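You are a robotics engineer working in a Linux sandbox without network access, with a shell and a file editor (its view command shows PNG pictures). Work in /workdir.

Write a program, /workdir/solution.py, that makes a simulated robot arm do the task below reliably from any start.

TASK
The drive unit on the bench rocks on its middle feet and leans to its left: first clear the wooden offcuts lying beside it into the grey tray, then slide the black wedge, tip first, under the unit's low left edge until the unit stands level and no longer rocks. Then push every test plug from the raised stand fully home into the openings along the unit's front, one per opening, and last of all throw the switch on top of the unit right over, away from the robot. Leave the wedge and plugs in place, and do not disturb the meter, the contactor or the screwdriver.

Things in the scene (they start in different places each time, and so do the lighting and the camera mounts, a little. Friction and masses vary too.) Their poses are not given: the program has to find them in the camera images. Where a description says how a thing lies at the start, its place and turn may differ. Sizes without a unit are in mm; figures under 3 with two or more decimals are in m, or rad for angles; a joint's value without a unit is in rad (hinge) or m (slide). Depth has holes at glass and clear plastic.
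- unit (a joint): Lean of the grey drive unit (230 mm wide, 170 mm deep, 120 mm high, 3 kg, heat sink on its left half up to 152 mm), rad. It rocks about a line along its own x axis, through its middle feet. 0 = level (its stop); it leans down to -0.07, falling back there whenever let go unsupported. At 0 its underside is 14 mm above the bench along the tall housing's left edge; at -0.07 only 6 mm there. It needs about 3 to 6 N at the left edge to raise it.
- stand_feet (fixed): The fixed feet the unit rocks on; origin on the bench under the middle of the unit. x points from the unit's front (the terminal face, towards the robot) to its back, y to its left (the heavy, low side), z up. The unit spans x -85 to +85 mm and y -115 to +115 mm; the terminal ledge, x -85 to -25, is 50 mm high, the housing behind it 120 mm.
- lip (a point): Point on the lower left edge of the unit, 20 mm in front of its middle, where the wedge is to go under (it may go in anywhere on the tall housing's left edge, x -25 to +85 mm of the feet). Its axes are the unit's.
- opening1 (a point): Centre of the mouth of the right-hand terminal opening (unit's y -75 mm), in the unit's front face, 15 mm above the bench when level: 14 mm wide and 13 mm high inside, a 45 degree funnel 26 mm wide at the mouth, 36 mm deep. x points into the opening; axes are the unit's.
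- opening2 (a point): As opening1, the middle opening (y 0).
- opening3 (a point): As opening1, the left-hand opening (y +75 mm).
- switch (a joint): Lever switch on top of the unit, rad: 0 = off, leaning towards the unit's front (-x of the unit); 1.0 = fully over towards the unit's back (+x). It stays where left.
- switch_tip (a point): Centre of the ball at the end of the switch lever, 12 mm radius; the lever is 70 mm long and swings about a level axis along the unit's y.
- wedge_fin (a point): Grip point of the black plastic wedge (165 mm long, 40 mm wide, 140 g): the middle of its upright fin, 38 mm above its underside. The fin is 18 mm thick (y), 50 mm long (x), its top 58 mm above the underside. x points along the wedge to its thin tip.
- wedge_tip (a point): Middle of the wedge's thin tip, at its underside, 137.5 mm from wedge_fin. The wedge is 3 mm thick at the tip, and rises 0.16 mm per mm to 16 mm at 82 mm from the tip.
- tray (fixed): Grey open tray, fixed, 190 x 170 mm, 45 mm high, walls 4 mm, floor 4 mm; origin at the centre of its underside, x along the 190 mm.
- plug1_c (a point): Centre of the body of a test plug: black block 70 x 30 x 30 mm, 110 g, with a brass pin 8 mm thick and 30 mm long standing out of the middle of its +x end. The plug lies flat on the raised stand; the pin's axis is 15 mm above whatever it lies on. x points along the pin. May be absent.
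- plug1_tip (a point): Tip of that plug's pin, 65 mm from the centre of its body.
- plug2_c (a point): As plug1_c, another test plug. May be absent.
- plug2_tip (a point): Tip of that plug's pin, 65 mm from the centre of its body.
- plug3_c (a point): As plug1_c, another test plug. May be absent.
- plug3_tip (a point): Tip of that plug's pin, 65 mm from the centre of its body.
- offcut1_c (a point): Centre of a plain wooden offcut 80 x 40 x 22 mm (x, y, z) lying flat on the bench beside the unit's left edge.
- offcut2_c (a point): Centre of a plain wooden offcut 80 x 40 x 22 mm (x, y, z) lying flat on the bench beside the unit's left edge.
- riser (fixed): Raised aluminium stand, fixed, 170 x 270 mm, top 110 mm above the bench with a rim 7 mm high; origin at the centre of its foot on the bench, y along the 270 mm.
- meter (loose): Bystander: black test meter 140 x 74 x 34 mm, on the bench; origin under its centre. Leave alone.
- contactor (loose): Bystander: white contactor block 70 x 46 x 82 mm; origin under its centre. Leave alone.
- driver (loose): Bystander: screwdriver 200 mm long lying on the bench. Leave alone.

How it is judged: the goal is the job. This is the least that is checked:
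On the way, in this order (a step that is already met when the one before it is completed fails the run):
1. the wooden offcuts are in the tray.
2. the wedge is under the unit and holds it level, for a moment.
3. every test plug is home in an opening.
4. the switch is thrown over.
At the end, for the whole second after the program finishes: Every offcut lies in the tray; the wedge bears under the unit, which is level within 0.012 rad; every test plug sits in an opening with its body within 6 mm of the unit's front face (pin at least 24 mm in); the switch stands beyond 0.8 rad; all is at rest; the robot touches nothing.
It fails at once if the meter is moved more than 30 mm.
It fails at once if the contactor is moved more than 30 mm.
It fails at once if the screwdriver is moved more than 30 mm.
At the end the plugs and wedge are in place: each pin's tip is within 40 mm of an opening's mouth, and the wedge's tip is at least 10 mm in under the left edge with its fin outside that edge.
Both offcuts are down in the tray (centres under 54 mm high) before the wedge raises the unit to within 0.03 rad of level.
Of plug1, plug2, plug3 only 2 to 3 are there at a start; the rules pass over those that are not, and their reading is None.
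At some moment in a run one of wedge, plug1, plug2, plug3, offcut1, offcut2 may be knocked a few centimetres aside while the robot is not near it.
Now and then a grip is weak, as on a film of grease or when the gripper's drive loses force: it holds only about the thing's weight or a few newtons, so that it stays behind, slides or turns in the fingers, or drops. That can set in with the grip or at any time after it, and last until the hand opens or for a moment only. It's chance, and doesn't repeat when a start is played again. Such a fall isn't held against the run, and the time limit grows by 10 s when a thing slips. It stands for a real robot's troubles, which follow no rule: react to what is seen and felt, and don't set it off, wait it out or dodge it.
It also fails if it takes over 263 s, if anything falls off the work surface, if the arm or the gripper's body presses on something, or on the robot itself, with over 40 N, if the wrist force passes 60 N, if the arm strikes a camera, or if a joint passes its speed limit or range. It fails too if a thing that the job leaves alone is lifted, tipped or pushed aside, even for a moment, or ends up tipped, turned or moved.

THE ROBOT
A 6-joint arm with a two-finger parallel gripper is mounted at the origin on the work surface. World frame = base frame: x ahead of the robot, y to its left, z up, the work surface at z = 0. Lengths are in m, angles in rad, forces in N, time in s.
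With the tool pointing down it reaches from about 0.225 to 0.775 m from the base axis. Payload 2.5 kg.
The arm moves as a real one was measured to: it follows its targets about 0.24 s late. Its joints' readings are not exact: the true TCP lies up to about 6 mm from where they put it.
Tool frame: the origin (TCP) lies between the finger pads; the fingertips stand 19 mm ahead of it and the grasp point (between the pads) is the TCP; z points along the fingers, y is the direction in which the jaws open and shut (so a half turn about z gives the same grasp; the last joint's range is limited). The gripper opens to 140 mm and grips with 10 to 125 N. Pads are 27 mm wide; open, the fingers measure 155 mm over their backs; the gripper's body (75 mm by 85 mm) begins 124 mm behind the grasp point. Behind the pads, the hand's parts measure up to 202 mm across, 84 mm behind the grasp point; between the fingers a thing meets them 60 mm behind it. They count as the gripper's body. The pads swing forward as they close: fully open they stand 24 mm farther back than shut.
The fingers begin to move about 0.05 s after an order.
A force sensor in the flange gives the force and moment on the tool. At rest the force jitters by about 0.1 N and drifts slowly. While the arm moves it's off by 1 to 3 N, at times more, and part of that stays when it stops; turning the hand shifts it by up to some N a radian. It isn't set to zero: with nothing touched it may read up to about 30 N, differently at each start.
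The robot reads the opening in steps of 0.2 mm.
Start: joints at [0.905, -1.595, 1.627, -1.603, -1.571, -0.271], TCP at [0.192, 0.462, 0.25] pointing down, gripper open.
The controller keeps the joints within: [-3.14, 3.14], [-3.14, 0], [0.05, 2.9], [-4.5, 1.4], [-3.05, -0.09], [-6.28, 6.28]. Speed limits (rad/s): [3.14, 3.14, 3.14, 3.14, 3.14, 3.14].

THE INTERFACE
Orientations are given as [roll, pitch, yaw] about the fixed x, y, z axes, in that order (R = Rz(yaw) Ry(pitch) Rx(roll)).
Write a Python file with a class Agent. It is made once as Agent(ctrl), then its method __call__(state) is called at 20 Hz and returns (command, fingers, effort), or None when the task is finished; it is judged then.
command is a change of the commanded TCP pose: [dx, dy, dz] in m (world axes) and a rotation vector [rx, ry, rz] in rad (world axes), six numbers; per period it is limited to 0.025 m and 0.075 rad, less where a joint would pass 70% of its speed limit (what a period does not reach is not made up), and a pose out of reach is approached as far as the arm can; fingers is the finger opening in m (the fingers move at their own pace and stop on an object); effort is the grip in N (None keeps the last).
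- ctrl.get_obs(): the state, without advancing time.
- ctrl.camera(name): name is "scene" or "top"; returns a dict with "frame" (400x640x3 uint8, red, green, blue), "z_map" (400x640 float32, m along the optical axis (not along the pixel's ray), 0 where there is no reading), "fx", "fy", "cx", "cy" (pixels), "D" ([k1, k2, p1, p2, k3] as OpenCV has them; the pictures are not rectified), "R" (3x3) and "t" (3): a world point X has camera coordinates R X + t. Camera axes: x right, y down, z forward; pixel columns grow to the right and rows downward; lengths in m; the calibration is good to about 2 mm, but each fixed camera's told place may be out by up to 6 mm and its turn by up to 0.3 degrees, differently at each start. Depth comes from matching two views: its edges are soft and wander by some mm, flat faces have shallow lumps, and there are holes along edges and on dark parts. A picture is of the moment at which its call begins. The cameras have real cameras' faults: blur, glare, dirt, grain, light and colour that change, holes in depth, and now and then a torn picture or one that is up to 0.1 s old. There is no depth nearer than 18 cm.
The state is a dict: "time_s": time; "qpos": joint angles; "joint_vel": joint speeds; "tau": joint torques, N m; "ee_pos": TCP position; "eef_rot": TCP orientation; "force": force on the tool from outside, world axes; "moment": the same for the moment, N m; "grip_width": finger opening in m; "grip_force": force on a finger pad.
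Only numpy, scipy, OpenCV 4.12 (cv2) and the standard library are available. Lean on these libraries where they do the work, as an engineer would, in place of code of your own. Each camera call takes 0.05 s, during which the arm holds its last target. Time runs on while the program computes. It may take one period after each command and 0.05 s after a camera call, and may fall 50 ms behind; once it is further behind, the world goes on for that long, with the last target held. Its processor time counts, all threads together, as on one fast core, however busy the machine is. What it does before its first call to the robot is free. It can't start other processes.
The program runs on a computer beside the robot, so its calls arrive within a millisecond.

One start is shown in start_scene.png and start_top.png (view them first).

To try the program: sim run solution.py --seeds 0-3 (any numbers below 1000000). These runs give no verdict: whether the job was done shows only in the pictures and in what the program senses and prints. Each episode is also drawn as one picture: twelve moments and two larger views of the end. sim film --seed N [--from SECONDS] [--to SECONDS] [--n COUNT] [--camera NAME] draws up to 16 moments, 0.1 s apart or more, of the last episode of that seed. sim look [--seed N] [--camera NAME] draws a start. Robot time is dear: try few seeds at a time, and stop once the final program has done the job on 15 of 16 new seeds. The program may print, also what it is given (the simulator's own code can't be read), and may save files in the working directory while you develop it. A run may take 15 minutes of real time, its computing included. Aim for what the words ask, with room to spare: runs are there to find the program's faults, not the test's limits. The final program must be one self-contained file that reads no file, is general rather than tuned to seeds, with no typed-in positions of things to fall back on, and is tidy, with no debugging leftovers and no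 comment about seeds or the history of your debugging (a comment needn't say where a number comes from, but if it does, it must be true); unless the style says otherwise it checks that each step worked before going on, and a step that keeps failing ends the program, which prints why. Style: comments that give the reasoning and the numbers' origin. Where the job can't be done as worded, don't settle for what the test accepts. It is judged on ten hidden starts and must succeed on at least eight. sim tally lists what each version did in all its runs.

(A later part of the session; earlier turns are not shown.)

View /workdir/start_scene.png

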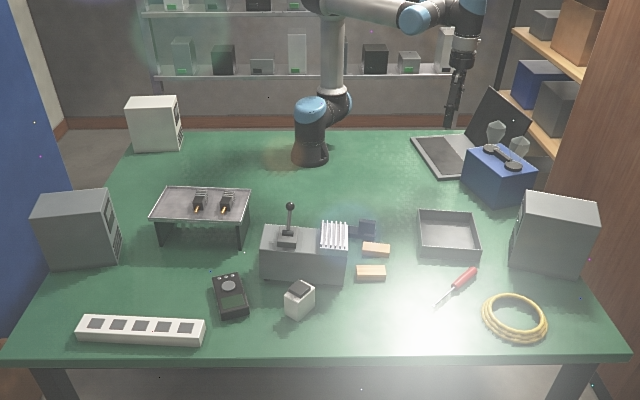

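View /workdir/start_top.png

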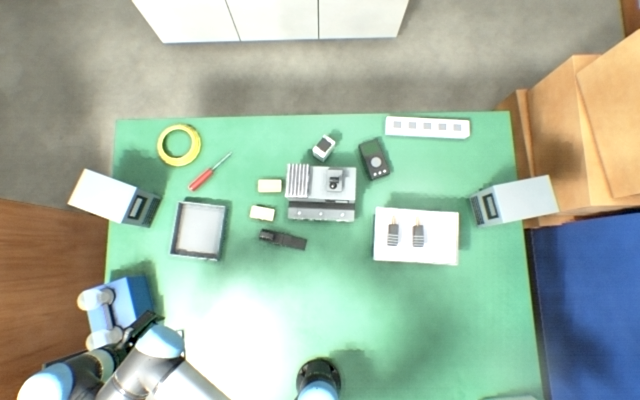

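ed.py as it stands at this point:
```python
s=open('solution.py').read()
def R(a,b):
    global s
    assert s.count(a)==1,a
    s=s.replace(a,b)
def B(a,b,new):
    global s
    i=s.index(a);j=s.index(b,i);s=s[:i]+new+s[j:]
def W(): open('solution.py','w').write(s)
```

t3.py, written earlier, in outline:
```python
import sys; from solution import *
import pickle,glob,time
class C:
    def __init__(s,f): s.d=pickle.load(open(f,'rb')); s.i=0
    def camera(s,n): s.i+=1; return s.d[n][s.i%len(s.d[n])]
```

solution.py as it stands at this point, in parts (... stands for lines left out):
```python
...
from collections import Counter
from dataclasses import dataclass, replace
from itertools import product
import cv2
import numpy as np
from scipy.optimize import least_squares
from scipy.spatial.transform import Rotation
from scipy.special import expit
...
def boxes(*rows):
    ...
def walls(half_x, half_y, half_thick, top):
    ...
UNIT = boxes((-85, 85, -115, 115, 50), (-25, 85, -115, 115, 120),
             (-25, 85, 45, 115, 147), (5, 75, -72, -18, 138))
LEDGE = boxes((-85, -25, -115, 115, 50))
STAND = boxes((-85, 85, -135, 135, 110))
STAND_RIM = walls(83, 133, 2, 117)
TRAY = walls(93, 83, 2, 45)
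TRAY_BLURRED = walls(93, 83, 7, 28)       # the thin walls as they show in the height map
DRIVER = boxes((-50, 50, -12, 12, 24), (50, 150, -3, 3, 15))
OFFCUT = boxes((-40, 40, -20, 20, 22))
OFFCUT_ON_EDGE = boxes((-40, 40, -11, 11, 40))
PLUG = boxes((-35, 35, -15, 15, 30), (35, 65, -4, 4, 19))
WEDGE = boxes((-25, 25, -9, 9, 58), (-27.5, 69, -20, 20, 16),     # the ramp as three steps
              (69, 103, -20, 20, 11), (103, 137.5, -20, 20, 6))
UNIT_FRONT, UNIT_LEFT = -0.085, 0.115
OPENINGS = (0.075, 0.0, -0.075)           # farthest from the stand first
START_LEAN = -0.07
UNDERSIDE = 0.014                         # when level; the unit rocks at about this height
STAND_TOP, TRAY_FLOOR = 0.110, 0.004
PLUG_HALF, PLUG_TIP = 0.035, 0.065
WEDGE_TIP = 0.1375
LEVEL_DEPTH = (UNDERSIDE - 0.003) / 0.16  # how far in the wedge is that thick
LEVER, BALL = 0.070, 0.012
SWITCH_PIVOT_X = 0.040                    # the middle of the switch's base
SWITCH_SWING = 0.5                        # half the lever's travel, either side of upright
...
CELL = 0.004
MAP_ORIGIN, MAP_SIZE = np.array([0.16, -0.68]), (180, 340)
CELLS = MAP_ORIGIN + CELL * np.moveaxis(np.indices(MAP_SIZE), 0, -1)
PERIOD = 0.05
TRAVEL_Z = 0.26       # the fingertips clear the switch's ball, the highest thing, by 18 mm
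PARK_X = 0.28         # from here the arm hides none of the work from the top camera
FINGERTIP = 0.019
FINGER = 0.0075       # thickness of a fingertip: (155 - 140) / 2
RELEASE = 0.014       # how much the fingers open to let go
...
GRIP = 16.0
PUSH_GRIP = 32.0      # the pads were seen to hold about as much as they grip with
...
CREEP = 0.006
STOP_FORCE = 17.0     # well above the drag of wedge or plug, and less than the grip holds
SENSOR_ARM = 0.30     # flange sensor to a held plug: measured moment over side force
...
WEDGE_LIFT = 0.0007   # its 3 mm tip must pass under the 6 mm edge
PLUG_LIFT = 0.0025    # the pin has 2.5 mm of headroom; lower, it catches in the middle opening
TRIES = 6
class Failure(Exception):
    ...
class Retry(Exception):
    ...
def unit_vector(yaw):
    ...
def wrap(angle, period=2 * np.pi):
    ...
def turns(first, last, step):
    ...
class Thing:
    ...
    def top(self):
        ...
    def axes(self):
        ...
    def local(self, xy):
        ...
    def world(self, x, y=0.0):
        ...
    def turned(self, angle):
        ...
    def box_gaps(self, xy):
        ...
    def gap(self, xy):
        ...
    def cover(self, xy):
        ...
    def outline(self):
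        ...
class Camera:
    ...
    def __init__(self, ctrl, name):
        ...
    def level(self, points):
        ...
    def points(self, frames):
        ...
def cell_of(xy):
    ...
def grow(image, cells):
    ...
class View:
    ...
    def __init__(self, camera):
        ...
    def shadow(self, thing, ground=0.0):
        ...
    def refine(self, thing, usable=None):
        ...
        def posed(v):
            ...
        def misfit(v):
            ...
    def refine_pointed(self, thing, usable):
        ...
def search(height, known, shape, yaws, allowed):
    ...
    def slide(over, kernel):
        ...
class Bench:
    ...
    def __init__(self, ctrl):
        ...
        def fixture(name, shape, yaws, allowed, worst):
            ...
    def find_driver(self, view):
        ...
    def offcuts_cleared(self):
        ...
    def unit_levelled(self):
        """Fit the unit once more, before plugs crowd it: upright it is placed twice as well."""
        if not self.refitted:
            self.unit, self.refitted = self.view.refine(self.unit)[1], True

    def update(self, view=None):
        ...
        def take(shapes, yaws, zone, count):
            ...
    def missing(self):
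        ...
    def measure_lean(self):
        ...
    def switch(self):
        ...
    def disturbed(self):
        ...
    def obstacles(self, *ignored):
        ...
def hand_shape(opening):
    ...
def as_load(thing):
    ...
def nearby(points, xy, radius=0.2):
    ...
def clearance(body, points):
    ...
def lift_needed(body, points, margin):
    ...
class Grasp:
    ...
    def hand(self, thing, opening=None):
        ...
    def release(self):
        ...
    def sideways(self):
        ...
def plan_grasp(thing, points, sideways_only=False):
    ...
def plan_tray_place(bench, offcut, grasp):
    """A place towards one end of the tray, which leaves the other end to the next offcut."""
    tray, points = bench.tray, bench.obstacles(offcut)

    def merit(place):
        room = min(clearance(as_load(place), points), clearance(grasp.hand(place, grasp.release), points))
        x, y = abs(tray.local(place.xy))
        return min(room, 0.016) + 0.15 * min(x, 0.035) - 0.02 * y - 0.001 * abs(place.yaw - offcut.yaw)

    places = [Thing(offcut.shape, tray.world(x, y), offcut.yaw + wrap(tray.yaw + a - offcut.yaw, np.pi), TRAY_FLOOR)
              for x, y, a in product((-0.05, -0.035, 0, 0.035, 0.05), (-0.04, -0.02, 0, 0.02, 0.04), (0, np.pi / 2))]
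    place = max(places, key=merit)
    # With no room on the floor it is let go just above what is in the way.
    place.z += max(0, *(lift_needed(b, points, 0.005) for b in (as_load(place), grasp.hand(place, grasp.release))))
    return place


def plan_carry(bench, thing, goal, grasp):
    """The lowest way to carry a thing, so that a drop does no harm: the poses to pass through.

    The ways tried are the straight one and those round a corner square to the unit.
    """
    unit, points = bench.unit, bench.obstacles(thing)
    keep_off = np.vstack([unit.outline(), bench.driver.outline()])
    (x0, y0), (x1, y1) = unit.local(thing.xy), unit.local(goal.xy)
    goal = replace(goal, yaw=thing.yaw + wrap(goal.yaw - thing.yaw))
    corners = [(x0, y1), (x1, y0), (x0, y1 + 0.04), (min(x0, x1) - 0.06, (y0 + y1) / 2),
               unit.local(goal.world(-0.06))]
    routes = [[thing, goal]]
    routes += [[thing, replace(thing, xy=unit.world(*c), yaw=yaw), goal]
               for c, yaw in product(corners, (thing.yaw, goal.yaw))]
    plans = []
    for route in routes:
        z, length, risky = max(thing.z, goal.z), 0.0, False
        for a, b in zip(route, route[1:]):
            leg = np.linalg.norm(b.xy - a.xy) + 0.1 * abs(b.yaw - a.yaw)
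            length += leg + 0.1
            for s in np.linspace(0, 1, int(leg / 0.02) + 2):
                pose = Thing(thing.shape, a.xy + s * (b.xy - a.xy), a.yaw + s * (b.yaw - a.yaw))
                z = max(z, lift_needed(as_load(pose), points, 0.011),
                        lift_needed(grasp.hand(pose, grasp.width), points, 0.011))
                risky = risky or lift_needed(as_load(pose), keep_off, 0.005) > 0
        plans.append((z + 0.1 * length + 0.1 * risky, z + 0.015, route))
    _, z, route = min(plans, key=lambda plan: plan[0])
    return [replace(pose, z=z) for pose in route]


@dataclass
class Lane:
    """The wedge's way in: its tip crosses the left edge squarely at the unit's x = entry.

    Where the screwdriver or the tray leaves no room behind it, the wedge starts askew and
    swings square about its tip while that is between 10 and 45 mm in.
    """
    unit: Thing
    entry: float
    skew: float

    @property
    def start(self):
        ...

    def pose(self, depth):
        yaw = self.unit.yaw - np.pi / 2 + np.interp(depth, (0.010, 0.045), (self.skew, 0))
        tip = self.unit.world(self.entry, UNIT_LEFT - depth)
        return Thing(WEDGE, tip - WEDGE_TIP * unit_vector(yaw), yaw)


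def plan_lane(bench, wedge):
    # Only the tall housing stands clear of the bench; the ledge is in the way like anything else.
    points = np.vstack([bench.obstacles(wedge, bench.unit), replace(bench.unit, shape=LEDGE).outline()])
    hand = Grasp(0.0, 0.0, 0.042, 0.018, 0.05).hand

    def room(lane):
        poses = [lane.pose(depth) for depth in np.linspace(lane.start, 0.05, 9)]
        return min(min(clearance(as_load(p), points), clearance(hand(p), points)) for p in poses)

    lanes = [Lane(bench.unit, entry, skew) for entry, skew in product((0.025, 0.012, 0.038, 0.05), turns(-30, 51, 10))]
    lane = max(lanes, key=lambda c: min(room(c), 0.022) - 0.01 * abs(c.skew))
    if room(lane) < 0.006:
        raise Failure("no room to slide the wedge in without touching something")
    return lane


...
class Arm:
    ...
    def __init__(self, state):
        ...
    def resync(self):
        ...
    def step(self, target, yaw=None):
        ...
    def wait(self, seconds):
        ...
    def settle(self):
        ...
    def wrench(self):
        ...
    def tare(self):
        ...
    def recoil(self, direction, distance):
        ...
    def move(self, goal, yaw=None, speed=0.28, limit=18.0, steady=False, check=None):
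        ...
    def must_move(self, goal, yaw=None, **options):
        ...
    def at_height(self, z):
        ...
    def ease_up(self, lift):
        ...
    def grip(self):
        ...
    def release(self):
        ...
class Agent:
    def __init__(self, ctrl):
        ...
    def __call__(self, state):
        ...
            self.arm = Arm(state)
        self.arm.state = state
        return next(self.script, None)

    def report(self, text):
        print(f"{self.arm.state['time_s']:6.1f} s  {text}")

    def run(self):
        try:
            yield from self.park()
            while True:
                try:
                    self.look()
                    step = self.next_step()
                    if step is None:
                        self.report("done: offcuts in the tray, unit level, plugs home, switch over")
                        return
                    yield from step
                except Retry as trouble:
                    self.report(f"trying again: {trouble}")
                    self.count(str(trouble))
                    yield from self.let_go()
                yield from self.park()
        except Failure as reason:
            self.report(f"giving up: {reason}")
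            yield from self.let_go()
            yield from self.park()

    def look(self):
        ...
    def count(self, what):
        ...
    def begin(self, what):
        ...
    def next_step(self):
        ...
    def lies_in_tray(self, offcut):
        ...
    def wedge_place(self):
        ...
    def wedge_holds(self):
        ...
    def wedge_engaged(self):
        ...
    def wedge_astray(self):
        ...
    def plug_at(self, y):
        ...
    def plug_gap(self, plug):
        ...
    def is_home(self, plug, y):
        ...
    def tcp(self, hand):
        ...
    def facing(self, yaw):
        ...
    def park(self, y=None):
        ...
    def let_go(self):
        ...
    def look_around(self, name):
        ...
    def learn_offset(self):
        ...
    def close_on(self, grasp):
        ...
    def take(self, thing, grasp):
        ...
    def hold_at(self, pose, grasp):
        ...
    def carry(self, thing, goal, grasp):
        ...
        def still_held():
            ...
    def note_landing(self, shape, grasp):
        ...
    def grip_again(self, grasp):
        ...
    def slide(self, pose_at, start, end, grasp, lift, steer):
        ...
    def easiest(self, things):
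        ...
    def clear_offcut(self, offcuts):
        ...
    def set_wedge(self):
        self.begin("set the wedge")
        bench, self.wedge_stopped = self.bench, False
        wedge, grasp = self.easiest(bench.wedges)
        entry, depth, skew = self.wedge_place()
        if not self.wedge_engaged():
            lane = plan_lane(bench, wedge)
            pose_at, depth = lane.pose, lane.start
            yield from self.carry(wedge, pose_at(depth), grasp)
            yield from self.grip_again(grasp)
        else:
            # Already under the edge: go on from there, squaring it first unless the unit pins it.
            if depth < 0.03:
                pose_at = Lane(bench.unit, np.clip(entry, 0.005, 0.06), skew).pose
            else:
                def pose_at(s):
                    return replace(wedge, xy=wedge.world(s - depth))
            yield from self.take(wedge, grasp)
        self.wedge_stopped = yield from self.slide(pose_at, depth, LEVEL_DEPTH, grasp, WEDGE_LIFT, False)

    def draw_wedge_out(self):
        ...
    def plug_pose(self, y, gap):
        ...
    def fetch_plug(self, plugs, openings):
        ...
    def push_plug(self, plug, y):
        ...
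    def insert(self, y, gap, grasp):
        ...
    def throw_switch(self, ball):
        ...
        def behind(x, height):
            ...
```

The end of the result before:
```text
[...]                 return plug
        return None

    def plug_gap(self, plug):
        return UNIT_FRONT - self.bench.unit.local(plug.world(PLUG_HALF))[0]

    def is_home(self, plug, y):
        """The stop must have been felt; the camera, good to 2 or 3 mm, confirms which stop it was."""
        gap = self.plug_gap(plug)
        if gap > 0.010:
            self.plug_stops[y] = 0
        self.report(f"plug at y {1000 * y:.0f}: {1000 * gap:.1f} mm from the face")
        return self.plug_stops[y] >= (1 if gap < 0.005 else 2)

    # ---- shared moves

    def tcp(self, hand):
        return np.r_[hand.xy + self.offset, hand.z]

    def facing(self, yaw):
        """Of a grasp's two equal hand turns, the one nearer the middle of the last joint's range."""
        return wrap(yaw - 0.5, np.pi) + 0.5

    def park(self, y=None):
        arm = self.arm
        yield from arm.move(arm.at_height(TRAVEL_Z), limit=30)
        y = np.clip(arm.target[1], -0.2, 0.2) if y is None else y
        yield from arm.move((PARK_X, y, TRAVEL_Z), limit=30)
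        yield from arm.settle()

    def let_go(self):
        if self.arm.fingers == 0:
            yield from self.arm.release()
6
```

```bash
cd /workdir; python3 - <<'E'
from ed import *
B("def plan_lane","# -------",'''def plan_lane(bench, wedge, grasp):
    points = bench.obstacles(wedge)
    # The wedge passes under the tall housing, but the ledge is in its way like anything else.
    low = np.vstack([bench.obstacles(wedge, bench.unit), replace(bench.unit, shape=LEDGE).outline()])

    def room(lane):
        poses = [lane.pose(depth) for depth in np.linspace(lane.start, 0.05, 12)]
        hands = [grasp.hand(poses[0], grasp.release)] + [grasp.hand(p, grasp.width) for p in poses]
        return min([clearance(as_load(p), low) for p in poses] + [clearance(h, points) for h in hands])

    # 22 mm of room is plenty, so the squarest lane that has it is taken; failing that, the roomiest.
    best = -np.inf, None
    skews = sorted(turns(-30, 71, 10), key=abs)
    for skew, entry, swing_from in product(skews, (0.025, 0.012, 0.038, 0.05), (0.010, -0.015)):
        lane = Lane(bench.unit, entry, skew, swing_from)
        best = max(best, (room(lane) - 0.005 * abs(skew), lane), key=lambda plan: plan[0])
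        if best[0] > 0.022:
            break
    if room(best[1]) < 0.006:
        raise Failure("no room to slide the wedge in without touching something")
    return best[1]


''')
R("plan_lane(bench, wedge)\n","plan_lane(bench, wedge, grasp)\n")
R("while that is between 10 and 45 mm in.","as that goes from swing_from to 45 mm in.")
R("    skew: float\n","    skew: float\n    swing_from: float = 0.010\n")
R("(0.010, 0.045), (self","(self.swing_from, 0.045), (self")
R("upright it is placed twice as well.","upright, its fit is less biased.")
R('''    places = [Thing(offcut.shape, tray.world(x, y), offcut.yaw + wrap(tray.yaw + a - offcut.yaw, np.pi), TRAY_FLOOR)
              for x, y, a in product((-0.05, -0.035, 0, 0.035, 0.05), (-0.04, -0.02, 0, 0.02, 0.04), (0, np.pi / 2))]
    place = max(places, key=merit)
''','''    yaws = offcut.yaw + wrap(tray.yaw + np.array([0, np.pi / 2]) - offcut.yaw, np.pi)
    grid = product((-0.05, -0.035, 0, 0.035, 0.05), (-0.04, -0.02, 0, 0.02, 0.04), yaws)
    place = max((Thing(offcut.shape, tray.world(x, y), yaw, TRAY_FLOOR) for x, y, yaw in grid), key=merit)
''')
R('''    place.z += max(0, *(lift_needed(b, points, 0.005) for b in (as_load(place), grasp.hand(place, grasp.release))))
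''','''    place.z += max(0, lift_needed(as_load(place), points, 0.005),
                   lift_needed(grasp.hand(place, grasp.release), points, 0.005))
''')
W()
E
cat > t9.py <<'E'
from t3 import *
for i,f in enumerate(fs):
    b=Bench(C(f));b.offcuts=[];w=b.wedges[0];g=plan_grasp(w,b.obstacles(w))[1];o=[]
    for sh in(0,.02,.02):
        b.driver.xy=b.driver.xy-[0,sh];t=time.process_time()
        try:
            l=plan_lane(b,w,g);r=plan_carry(b,w,l.pose(l.start),g);P=[l.pose(d) for d in np.linspace(l.start,.05,30)]
            o.append('%.3f %3.0f %.3f drv %.3f hand %.3f z %.3f t %.1f'%(l.entry,np.degrees(l.skew),l.swing_from,min(clearance(as_load(p),b.driver.outline()) for p in P),min(clearance(g.hand(p,.018),b.obstacles(w)) for p in P),r[0].z,time.process_time()-t))
        except Failure: o.append('FAIL')
    if any('   0 ' not in x for x in o):print(i,' | '.join(o))
E
OMP_NUM_THREADS=1 python3 t9.py; awk 'length>112' solution.py; sed -n '/# ---- shared moves/,$p' solution.py | tail -n +22
```

```text
1 0.038   0 0.010 drv 0.019 hand 0.031 z 0.060 t 0.8 | 0.050  60 -0.015 drv 0.048 hand 0.027 z 0.065 t 0.7 | 0.050  60 -0.015 drv 0.034 hand 0.027 z 0.065 t 0.7
2 0.025   0 0.010 drv 0.039 hand 0.057 z 0.060 t 0.2 | 0.025   0 0.010 drv 0.027 hand 0.041 z 0.060 t 0.2 | 0.038  30 0.010 drv 0.031 hand 0.039 z 0.060 t 0.4
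5 0.025   0 0.010 drv 0.036 hand 0.047 z 0.060 t 0.2 | 0.025   0 0.010 drv 0.024 hand 0.035 z 0.060 t 0.2 | 0.025  20 -0.015 drv 0.029 hand 0.038 z 0.015 t 0.3
8 0.038  60 -0.015 drv 0.022 hand 0.032 z 0.015 t 0.5 | 0.050  60 0.010 drv 0.013 hand 0.021 z 0.015 t 0.6 | FAIL
10 0.025   0 0.010 drv 0.027 hand 0.057 z 0.060 t 0.2 | 0.025  20 -0.015 drv 0.033 hand 0.040 z 0.060 t 0.3 | 0.038  30 0.010 drv 0.032 hand 0.039 z 0.060 t 0.4
11 0.025  10 0.010 drv 0.028 hand 0.031 z 0.060 t 0.2 | 0.050  20 0.010 drv 0.024 hand 0.030 z 0.060 t 0.5 | 0.050  30 0.010 drv 0.019 hand 0.033 z 0.060 t 0.5
14 0.025  10 0.010 drv 0.024 hand 0.032 z 0.060 t 0.2 | 0.050  30 0.010 drv 0.026 hand 0.033 z 0.060 t 0.4 | 0.038  30 0.010 drv 0.022 hand 0.026 z 0.060 t 0.5
15 0.038  50 -0.015 drv 0.048 hand 0.037 z 0.015 t 0.4 | 0.038  50 -0.015 drv 0.034 hand 0.037 z 0.015 t 0.4 | 0.038  60 -0.015 drv 0.021 hand 0.031 z 0.015 t 0.5
18 0.025  20 -0.015 drv 0.027 hand 0.041 z 0.060 t 0.3 | 0.025  30 -0.015 drv 0.023 hand 0.046 z 0.060 t 0.6 | 0.025  30 0.010 drv 0.017 hand 0.037 z 0.060 t 0.5
19 0.025   0 0.010 drv 0.046 hand 0.057 z 0.015 t 0.2 | 0.025   0 0.010 drv 0.035 hand 0.052 z 0.015 t 0.2 | 0.025  10 0.010 drv 0.023 hand 0.031 z 0.015 t 0.2
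23 0.025   0 0.010 drv 0.027 hand 0.049 z 0.015 t 0.2 | 0.025  20 -0.015 drv 0.033 hand 0.039 z 0.015 t 0.3 | 0.038  30 0.010 drv 0.033 hand 0.039 z 0.015 t 0.4
27 0.050   0 0.010 drv 0.034 hand 0.031 z 0.060 t 0.3 | 0.050   0 0.010 drv 0.022 hand 0.031 z 0.060 t 0.7 | 0.038  60 -0.015 drv 0.057 hand 0.026 z 0.065 t 0.7
29 0.025   0 0.010 drv 0.025 hand 0.041 z 0.060 t 0.2 | 0.038  40 -0.015 drv 0.037 hand 0.043 z 0.060 t 0.6 | 0.050  50 -0.015 drv 0.031 hand 0.040 z 0.065 t 0.7
31 0.025  10 0.010 drv 0.024 hand 0.028 z 0.015 t 0.3 | 0.025  20 -0.015 drv 0.034 hand 0.041 z 0.015 t 0.4 | 0.025  20 -0.015 drv 0.024 hand 0.032 z 0.015 t 0.4
33 0.025  20 -0.015 drv 0.025 hand 0.033 z 0.060 t 0.4 | 0.038  40 -0.015 drv 0.035 hand 0.041 z 0.060 t 0.5 | 0.038  50 -0.015 drv 0.030 hand 0.038 z 0.162 t 0.6
        self.report(f"{'stop' if stopped else 'no stop'} felt {1000 * (end - reached):.1f} mm before the expected place;"
        self.begin(f"look for {name}")
        yield from self.park(-0.2 if self.arm.target[1] > 0 else 0.2)

    def learn_offset(self):
        """The jaws centre a thing, so where it landed shows the offset across them (Kalman step)."""
        if self.landed is None:
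            return
        left, self.landed = self.landed, None
        across = left.axes[1]
        for thing in self.bench.offcuts + self.bench.plugs:
            miss = left.xy - self.offset - thing.xy
            # A thing that is farther off or turned has been knocked, and tells nothing.
            if (thing.shape is left.shape and (abs(left.axes @ miss) < (0.025, 0.015)).all()
                    and abs(wrap(thing.yaw - left.yaw, np.pi)) < 0.1):
                # The offset changes by some 3 mm from place to place. An offcut is let fall
                # into the tray, far from the unit, and so counts for less than a plug.
                noise = 0.0015 if thing.shape is PLUG else 0.004
                variance = self.offset_variance + np.eye(2) * 0.003 ** 2
                gain = variance @ across / (across @ variance @ across + noise ** 2)
                self.offset = self.offset + gain * (across @ miss)
                self.offset_variance = variance - np.outer(gain, across @ variance)
                self.aimed = self.aimed or thing.shape is PLUG
                self.report(f"hand-eye offset {np.round(1000 * self.offset, 1)} mm")

    def close_on(self, grasp):
        yield from self.arm.grip()
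        if abs(self.arm.state["grip_width"] - grasp.width) > 0.006:
            raise Retry("the fingers did not close on the thing squarely")

    def take(self, thing, grasp):
        arm, hand = self.arm, grasp.hand(thing)
        arm.fingers, arm.effort = grasp.opening, GRIP
        xy = self.tcp(hand)[:2]
        touch = thing.top + FINGERTIP     # TCP height at which a misplaced finger would land
        yield from arm.must_move(np.r_[xy, TRAVEL_Z], self.facing(hand.yaw))
        yield from arm.must_move(np.r_[xy, touch + 0.045])
        yield from arm.settle()
        if self.bench.disturbed():
            raise Retry("something was moved")
        yield from arm.must_move(np.r_[xy, touch + 0.005], speed=0.12, limit=10)
        yield from arm.wait(0.15)
        # Creep past the heights at which a finger could meet the thing or a neighbour.
        creep_to = touch - 0.010 if thing.shape is WEDGE else hand.z
        yield from arm.must_move(np.r_[xy, creep_to], speed=CREEP, steady=True, limit=6)
        yield from arm.must_move(np.r_[xy, hand.z], speed=0.04, limit=8)
        yield from arm.settle()
        yield from self.close_on(grasp)

    def hold_at(self, pose, grasp):
        """TCP and hand turn that put the held thing at pose."""
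        hand = grasp.hand(pose)
        return self.tcp(hand), self.arm.yaw + wrap(hand.yaw - self.arm.yaw, np.pi)

    def carry(self, thing, goal, grasp):
        """Take a thing to goal and open the fingers 3 mm above it, so that it settles flat."""
        arm = self.arm
        route = plan_carry(self.bench, thing, goal, grasp)
        yield from self.take(thing, grasp)

        def still_held():
            if arm.state["grip_width"] < grasp.width - 0.008:
                raise Retry("the thing slipped out")

        yield from arm.ease_up(0.002)
        twist = arm.yaw - thing.yaw
        for pose in route:
            yield from arm.must_move(self.tcp(grasp.hand(pose)), pose.yaw + twist, speed=0.22, check=still_held)
        z = goal.z + grasp.height
        yield from arm.settle()
        if arm.target[2] > z + 0.02:
            yield from arm.must_move(arm.at_height(z + 0.02), speed=0.2, limit=10, check=still_held)
        yield from arm.must_move(arm.at_height(z + 0.003), speed=0.03, limit=8, check=still_held)
        yield from arm.wait(0.15)
        yield from arm.release()

    def note_landing(self, shape, grasp):
        """Remember, in the arm's own readings, where the hand has just left a thing."""
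        if grasp.sideways:
            self.landed = Thing(shape, self.arm.state["ee_pos"][:2], self.arm.yaw)

    def grip_again(self, grasp):
        yield from self.arm.must_move(self.arm.at_height(grasp.height), limit=8)
        yield from self.arm.settle()
        yield from self.close_on(grasp)

    def slide(self, pose_at, start, end, grasp, lift, steer):
        """Slide the held thing along pose_at(s), lift above the bench, to its stop near s = end.

        Lets go there and returns whether the stop was felt. With steer the hand follows
        side forces, read from the moment, which is far less noisy than the force.
        """
        arm = self.arm
        arm.effort = PUSH_GRIP
        shift = np.array([0.0, 0.0, lift])
        tcp, yaw = self.hold_at(pose_at(start), grasp)
        yield from arm.ease_up(lift)
        yield from arm.must_move(tcp + shift, yaw, speed=0.04, limit=25)
        yield from arm.wait(0.25)
        zero = yield from arm.tare()
        ahead, side = (np.r_[axis, 0] for axis in pose_at(end).axes)
        s, nudges, stopped = start, 0, False
        for _ in range(round(18 / PERIOD)):
            force, moment = arm.wrench() - zero
            back, aside = -force @ ahead, steer * moment @ ahead / SENSOR_ARM
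            reached = s - (arm.target - arm.state["ee_pos"]) @ ahead
            if back > 0.5 * STOP_FORCE and abs(aside) > 1.5 and nudges < 5:
                # Friction holds the pin on the funnel's slope: back off and step aside.
                nudges, s = nudges + 1, reached - 0.004
                shift += 0.002 * np.sign(aside) * side
                yield from arm.step(self.hold_at(pose_at(s), grasp)[0] + shift)
                yield from arm.wait(0.4)
                continue
            stopped = back > STOP_FORCE
            if (stopped or np.linalg.norm(force) > 35 or s > end + 0.010
                    or arm.state["grip_width"] < grasp.width - 0.008):
                break
            speed = np.interp(end - s, (0.008, 0.016), (CREEP, 0.016))
            if abs(aside) > 0.6:
                speed = CREEP
                shift += side * np.clip(1e-4 * aside, -2e-4, 2e-4)
            s += PERIOD * speed * np.clip(1.3 - back / STOP_FORCE, 0.4, 1)
            shift[2] += np.clip(4e-6 * (force[2] - 3), 0, 1e-4)       # ease off the bench
            tcp, yaw = self.hold_at(pose_at(s), grasp)
            yield from arm.step(tcp + shift, yaw)
        self.report(f"{'stop' if stopped else 'no stop'} felt {1000 * (end - reached):.1f} mm before the expected place;"
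                    f" steered {1000 * shift @ side:.1f} mm, {nudges} nudges")
        # Ease off by less than the fingers have sprung, so that the thing is not drawn back.
        yield from arm.recoil(ahead, 0.0003)
        yield from arm.wait(0.15)
        yield from arm.release()
        return stopped

    # ---- the steps

    def easiest(self, things):
        plans = [(*plan_grasp(t, self.bench.obstacles(t)), t) for t in things]
        _, grasp, thing = max(plans, key=lambda plan: plan[0])
        return thing, grasp

    def clear_offcut(self, offcuts):
        self.begin("put an offcut in the tray")
        offcut, grasp = self.easiest(offcuts)
        place = plan_tray_place(self.bench, offcut, grasp)
        yield from self.carry(offcut, place, grasp)
        self.note_landing(offcut.shape, grasp)

    def set_wedge(self):
        self.begin("set the wedge")
        bench, self.wedge_stopped = self.bench, False
        wedge, grasp = self.easiest(bench.wedges)
        entry, depth, skew = self.wedge_place()
        if not self.wedge_engaged():
            lane = plan_lane(bench, wedge, grasp)
            pose_at, depth = lane.pose, lane.start
            yield from self.carry(wedge, pose_at(depth), grasp)
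            yield from self.grip_again(grasp)
        else:
            # Already under the edge: go on from there, squaring it first unless the unit pins it.
            if depth < 0.03:
                pose_at = Lane(bench.unit, np.clip(entry, 0.005, 0.06), skew).pose
            else:
                def pose_at(s):
                    return replace(wedge, xy=wedge.world(s - depth))
            yield from self.take(wedge, grasp)
        self.wedge_stopped = yield from self.slide(pose_at, depth, LEVEL_DEPTH, grasp, WEDGE_LIFT, False)

    def draw_wedge_out(self):
        self.begin("draw the wedge out")
        bench = self.bench
        wedge, grasp = self.easiest(bench.wedges)
        points = bench.obstacles(wedge, bench.unit)
        out = wedge
        while bench.unit.gap(out.world(WEDGE_TIP)) < 0.03 and clearance(as_load(out), points) > 0.012:
            out = replace(out, xy=out.world(-0.004))
        yield from self.take(wedge, grasp)
        yield from self.arm.ease_up(WEDGE_LIFT)
        yield from self.arm.must_move(self.arm.target + np.r_[out.xy - wedge.xy, 0], speed=0.03)
        yield from self.arm.settle()
        yield from self.arm.release()

    def plug_pose(self, y, gap):
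        """A plug on the axis of the opening at y, its body gap away from the face."""
        unit = self.bench.unit
        return Thing(PLUG, unit.world(UNIT_FRONT - PLUG_HALF - gap, y), unit.yaw)

    def fetch_plug(self, plugs, openings):
        """Lay a plug before an opening. Until one has shown the hand-eye offset there, stop to look."""
        y = openings[0]
        self.begin(f"fetch a plug for the opening at y {1000 * y:.0f}")
        self.plug_stops[y] = 0
        # A dropped plug goes first: it may lie in the way of the others.
        plug, grasp = self.easiest([p for p in plugs if p.z < STAND_TOP / 2] or plugs)
        gap = 0.05 if grasp.sideways else 0.075       # 20 mm before the pin, or room for a finger too
        points = self.bench.obstacles(plug)
        # Beside the stand the opened hand may need the plug set down a little to the left.
        goal = max((self.plug_pose(y + aside, gap) for aside in (0.0, 0.007, 0.014)),
                   key=lambda pose: min(clearance(grasp.hand(pose, grasp.release), points), 0.018))
        yield from self.carry(plug, goal, grasp)
        if not grasp.sideways:
            return
        yield from self.grip_again(grasp)
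        if self.aimed:
            yield from self.insert(y, gap, grasp)
        else:
            yield from self.arm.release()
            self.note_landing(PLUG, grasp)

    def push_plug(self, plug, y):
        self.begin(f"push home the plug at y {1000 * y:.0f}")
        _, grasp = plan_grasp(plug, self.bench.obstacles(plug), sideways_only=True)
        yield from self.take(plug, grasp)
        # Unless the pin is well in, it is drawn clear of the face while the plug is lined up.
        gap = self.plug_gap(plug)
        yield from self.insert(y, gap if gap < 0.02 else max(gap, 0.04), grasp)

    def insert(self, y, gap, grasp):
        stopped = yield from self.slide(lambda s: self.plug_pose(y, -s), -gap, 0.0, grasp, PLUG_LIFT, True)
        self.plug_stops[y] += stopped
        self.note_landing(PLUG, grasp)

    def throw_switch(self, ball):
        """Push the ball over with the flat back of the shut fingers, until the lever's stop is felt."""
        self.begin("throw the switch")
        arm, unit = self.arm, self.bench.unit
        z = ball[2] + FINGERTIP - 0.012
        end = SWITCH_PIVOT_X + LEVER * np.sin(SWITCH_SWING)

        def behind(x, height):
            return np.r_[unit.world(x - BALL - FINGER, ball[1]) + self.offset, height]

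        arm.fingers, arm.effort = 0, 60.0
        yield from arm.must_move(behind(ball[0] - 0.02, TRAVEL_Z), self.facing(unit.yaw + np.pi / 2))
        yield from arm.settle()
        yield from arm.must_move(arm.at_height(z), speed=0.08, limit=10)
        yield from arm.settle()
        free = yield from arm.move(behind(max(end - 0.014, ball[0] - 0.01), z), speed=0.03, limit=12)
        if free:
            free = yield from arm.move(behind(end + 0.014, z), speed=CREEP, steady=True, limit=7)
        short = end - unit.local(arm.state["ee_pos"][:2] - self.offset)[0] - BALL - FINGER
        self.switch_stopped = not free and short < 0.018
        self.report(f"{'no stop' if free else 'stop'} felt {1000 * short:.1f} mm before the expected place")
        yield from arm.move(arm.target - 0.012 * np.r_[unit.axes[0], 0], limit=40)
```

```bash
cd /workdir; python3 - <<'E'
from ed import *
R("0.06), skew).pose","0.06), skew, max(depth, 0.01)).pose")
R("    swing_from: float = 0.010\n","    swing_from: float\n")
R('''        self.report(f"{'stop' if stopped else 'no stop'} felt {1000 * (end - reached):.1f} mm before the expected place;"
                    f" steered {1000 * shift @ side:.1f} mm, {nudges} nudges")
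''','''        self.report_stop(stopped, end - reached)
''')
R('''        self.report(f"{'no stop' if free else 'stop'} felt {1000 * short:.1f} mm before the expected place")
''','''        self.report_stop(not free, short)
''')
R('''    def run(self):''','''    def report_stop(self, felt, short):
        self.report(f"stop felt {1000 * short:.1f} mm before its expected place" if felt else "no stop felt")

    def run(self):''')
R("arm.fingers, arm.effort = 0, 60.0","arm.fingers, arm.effort = 0.0, 60.0       # shut firmly, so that the fingers do not give")
W()
E
cat > f.awk <<'E'
/mm in, lean/{w=$0;next} /offset/{next} /from the face/{p[$6]=$7;next} /put an off|set the wedge$|fetch a|push home|throw the|stop felt [-0-9]|printed/{next}
/done:|giving up/{print w; s="";for(k in p)s=s" "k p[k];print "    gaps" s;delete p} {print}
E
sim run solution.py --seeds 14-21 | tee r1.txt | awk -f f.awk
```

```text
seed 14: ran (137.22 s, 6.88 s of it while the program computed)
  peaks (forces smoothed over 0.04 s; joint_speed as a share of its limit): {'wrist_N': 19.17, 'joint_speed': 0.37}
     124.7 s  switch at 0.05 rad
     135.0 s  switch at 0.88 rad
     135.0 s  wedge 70 mm in, lean -0.001 rad
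    gaps 0:-1.6 75:-0.3
     135.0 s  done: offcuts in the tray, unit level, plugs home, switch over
seed 15: ran (147.89 s, 6.34 s of it while the program computed)
  peaks (forces smoothed over 0.04 s; joint_speed as a share of its limit): {'wrist_N': 27.32, 'joint_speed': 0.37}
     113.0 s  trying again: the hand met something on its way
     134.3 s  switch at -0.04 rad
     145.8 s  switch at 0.89 rad
     145.8 s  wedge 67 mm in, lean -0.003 rad
    gaps 0:-1.8 75:-2.7
     145.8 s  done: offcuts in the tray, unit level, plugs home, switch over
seed 16: ran (135.22 s, 6.33 s of it while the program computed)
  peaks (forces smoothed over 0.04 s; joint_speed as a share of its limit): {'wrist_N': 26.93, 'joint_speed': 0.31}
     120.8 s  switch at -0.09 rad
     132.9 s  switch at 0.91 rad
     132.9 s  wedge 66 mm in, lean -0.005 rad
    gaps 0:1.2 75:-0.7
     132.9 s  done: offcuts in the tray, unit level, plugs home, switch over
seed 17: ran (142.16 s, 7.41 s of it while the program computed)
  peaks (forces smoothed over 0.04 s; joint_speed as a share of its limit): {'wrist_N': 20.4, 'joint_speed': 0.41}
      39.5 s  trying again: something was moved
     127.7 s  switch at 0.01 rad
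     139.9 s  switch at 0.91 rad
     139.9 s  wedge 70 mm in, lean -0.001 rad
    gaps 0:0.3 75:0.1
     139.9 s  done: offcuts in the tray, unit level, plugs home, switch over
seed 18: ran (160.74 s, 7.49 s of it while the program computed)
  peaks (forces smoothed over 0.04 s; joint_speed as a share of its limit): {'wrist_N': 20.35, 'joint_speed': 0.36}
       7.7 s  trying again: something was moved
     104.4 s  no stop felt
     147.5 s  switch at 0.03 rad
     158.8 s  switch at 0.90 rad
     158.8 s  wedge 67 mm in, lean -0.002 rad
    gaps 0:-1.8 75:2.3
     158.8 s  done: offcuts in the tray, unit level, plugs home, switch over
seed 19: ran (137.98 s, 6.53 s of it while the program computed)
  peaks (forces smoothed over 0.04 s; joint_speed as a share of its limit): {'wrist_N': 21.34, 'joint_speed': 0.39}
     124.5 s  switch at 0.10 rad
     135.7 s  switch at 0.88 rad
     135.7 s  wedge 67 mm in, lean -0.006 rad
    gaps 0:-0.5 75:1.1
     135.7 s  done: offcuts in the tray, unit level, plugs home, switch over
seed 20: ran (176.49 s, 9.14 s of it while the program computed)
  peaks (forces smoothed over 0.04 s; joint_speed as a share of its limit): {'wrist_N': 21.16, 'joint_speed': 0.32}
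      95.8 s  no stop felt
     162.4 s  switch at -0.07 rad
     174.1 s  switch at 0.88 rad
     174.1 s  wedge 69 mm in, lean -0.002 rad
    gaps -75:3.2 0:0.3 75:-0.6
     174.1 s  done: offcuts in the tray, unit level, plugs home, switch over
seed 21: ran (182.92 s, 9.87 s of it while the program computed)
  peaks (forces smoothed over 0.04 s; joint_speed as a share of its limit): {'wrist_N': 20.37, 'joint_speed': 0.39}
      39.5 s  trying again: something was moved
     126.4 s  no stop felt
     168.4 s  switch at 0.11 rad
     180.8 s  switch at 0.91 rad
     180.8 s  wedge 68 mm in, lean -0.003 rad
    gaps -75:-1.6 0:-1.6 75:-1.4
     180.8 s  done: offcuts in the tray, unit level, plugs home, switch over
seed 14 drawn, picture: /workdir/pics/film_61_14.png
seed 15 drawn, picture: /workdir/pics/film_61_15.png
seed 16 drawn, picture: /workdir/pics/film_61_16.png
seed 17 drawn, picture: /workdir/pics/film_61_17.png
seed 18 drawn, picture: /workdir/pics/film_61_18.png
seed 19 drawn, picture: /workdir/pics/film_61_19.png
seed 20 drawn, picture: /workdir/pics/film_61_20.png
seed 21 drawn, picture: /workdir/pics/film_61_21.png
8 run
```

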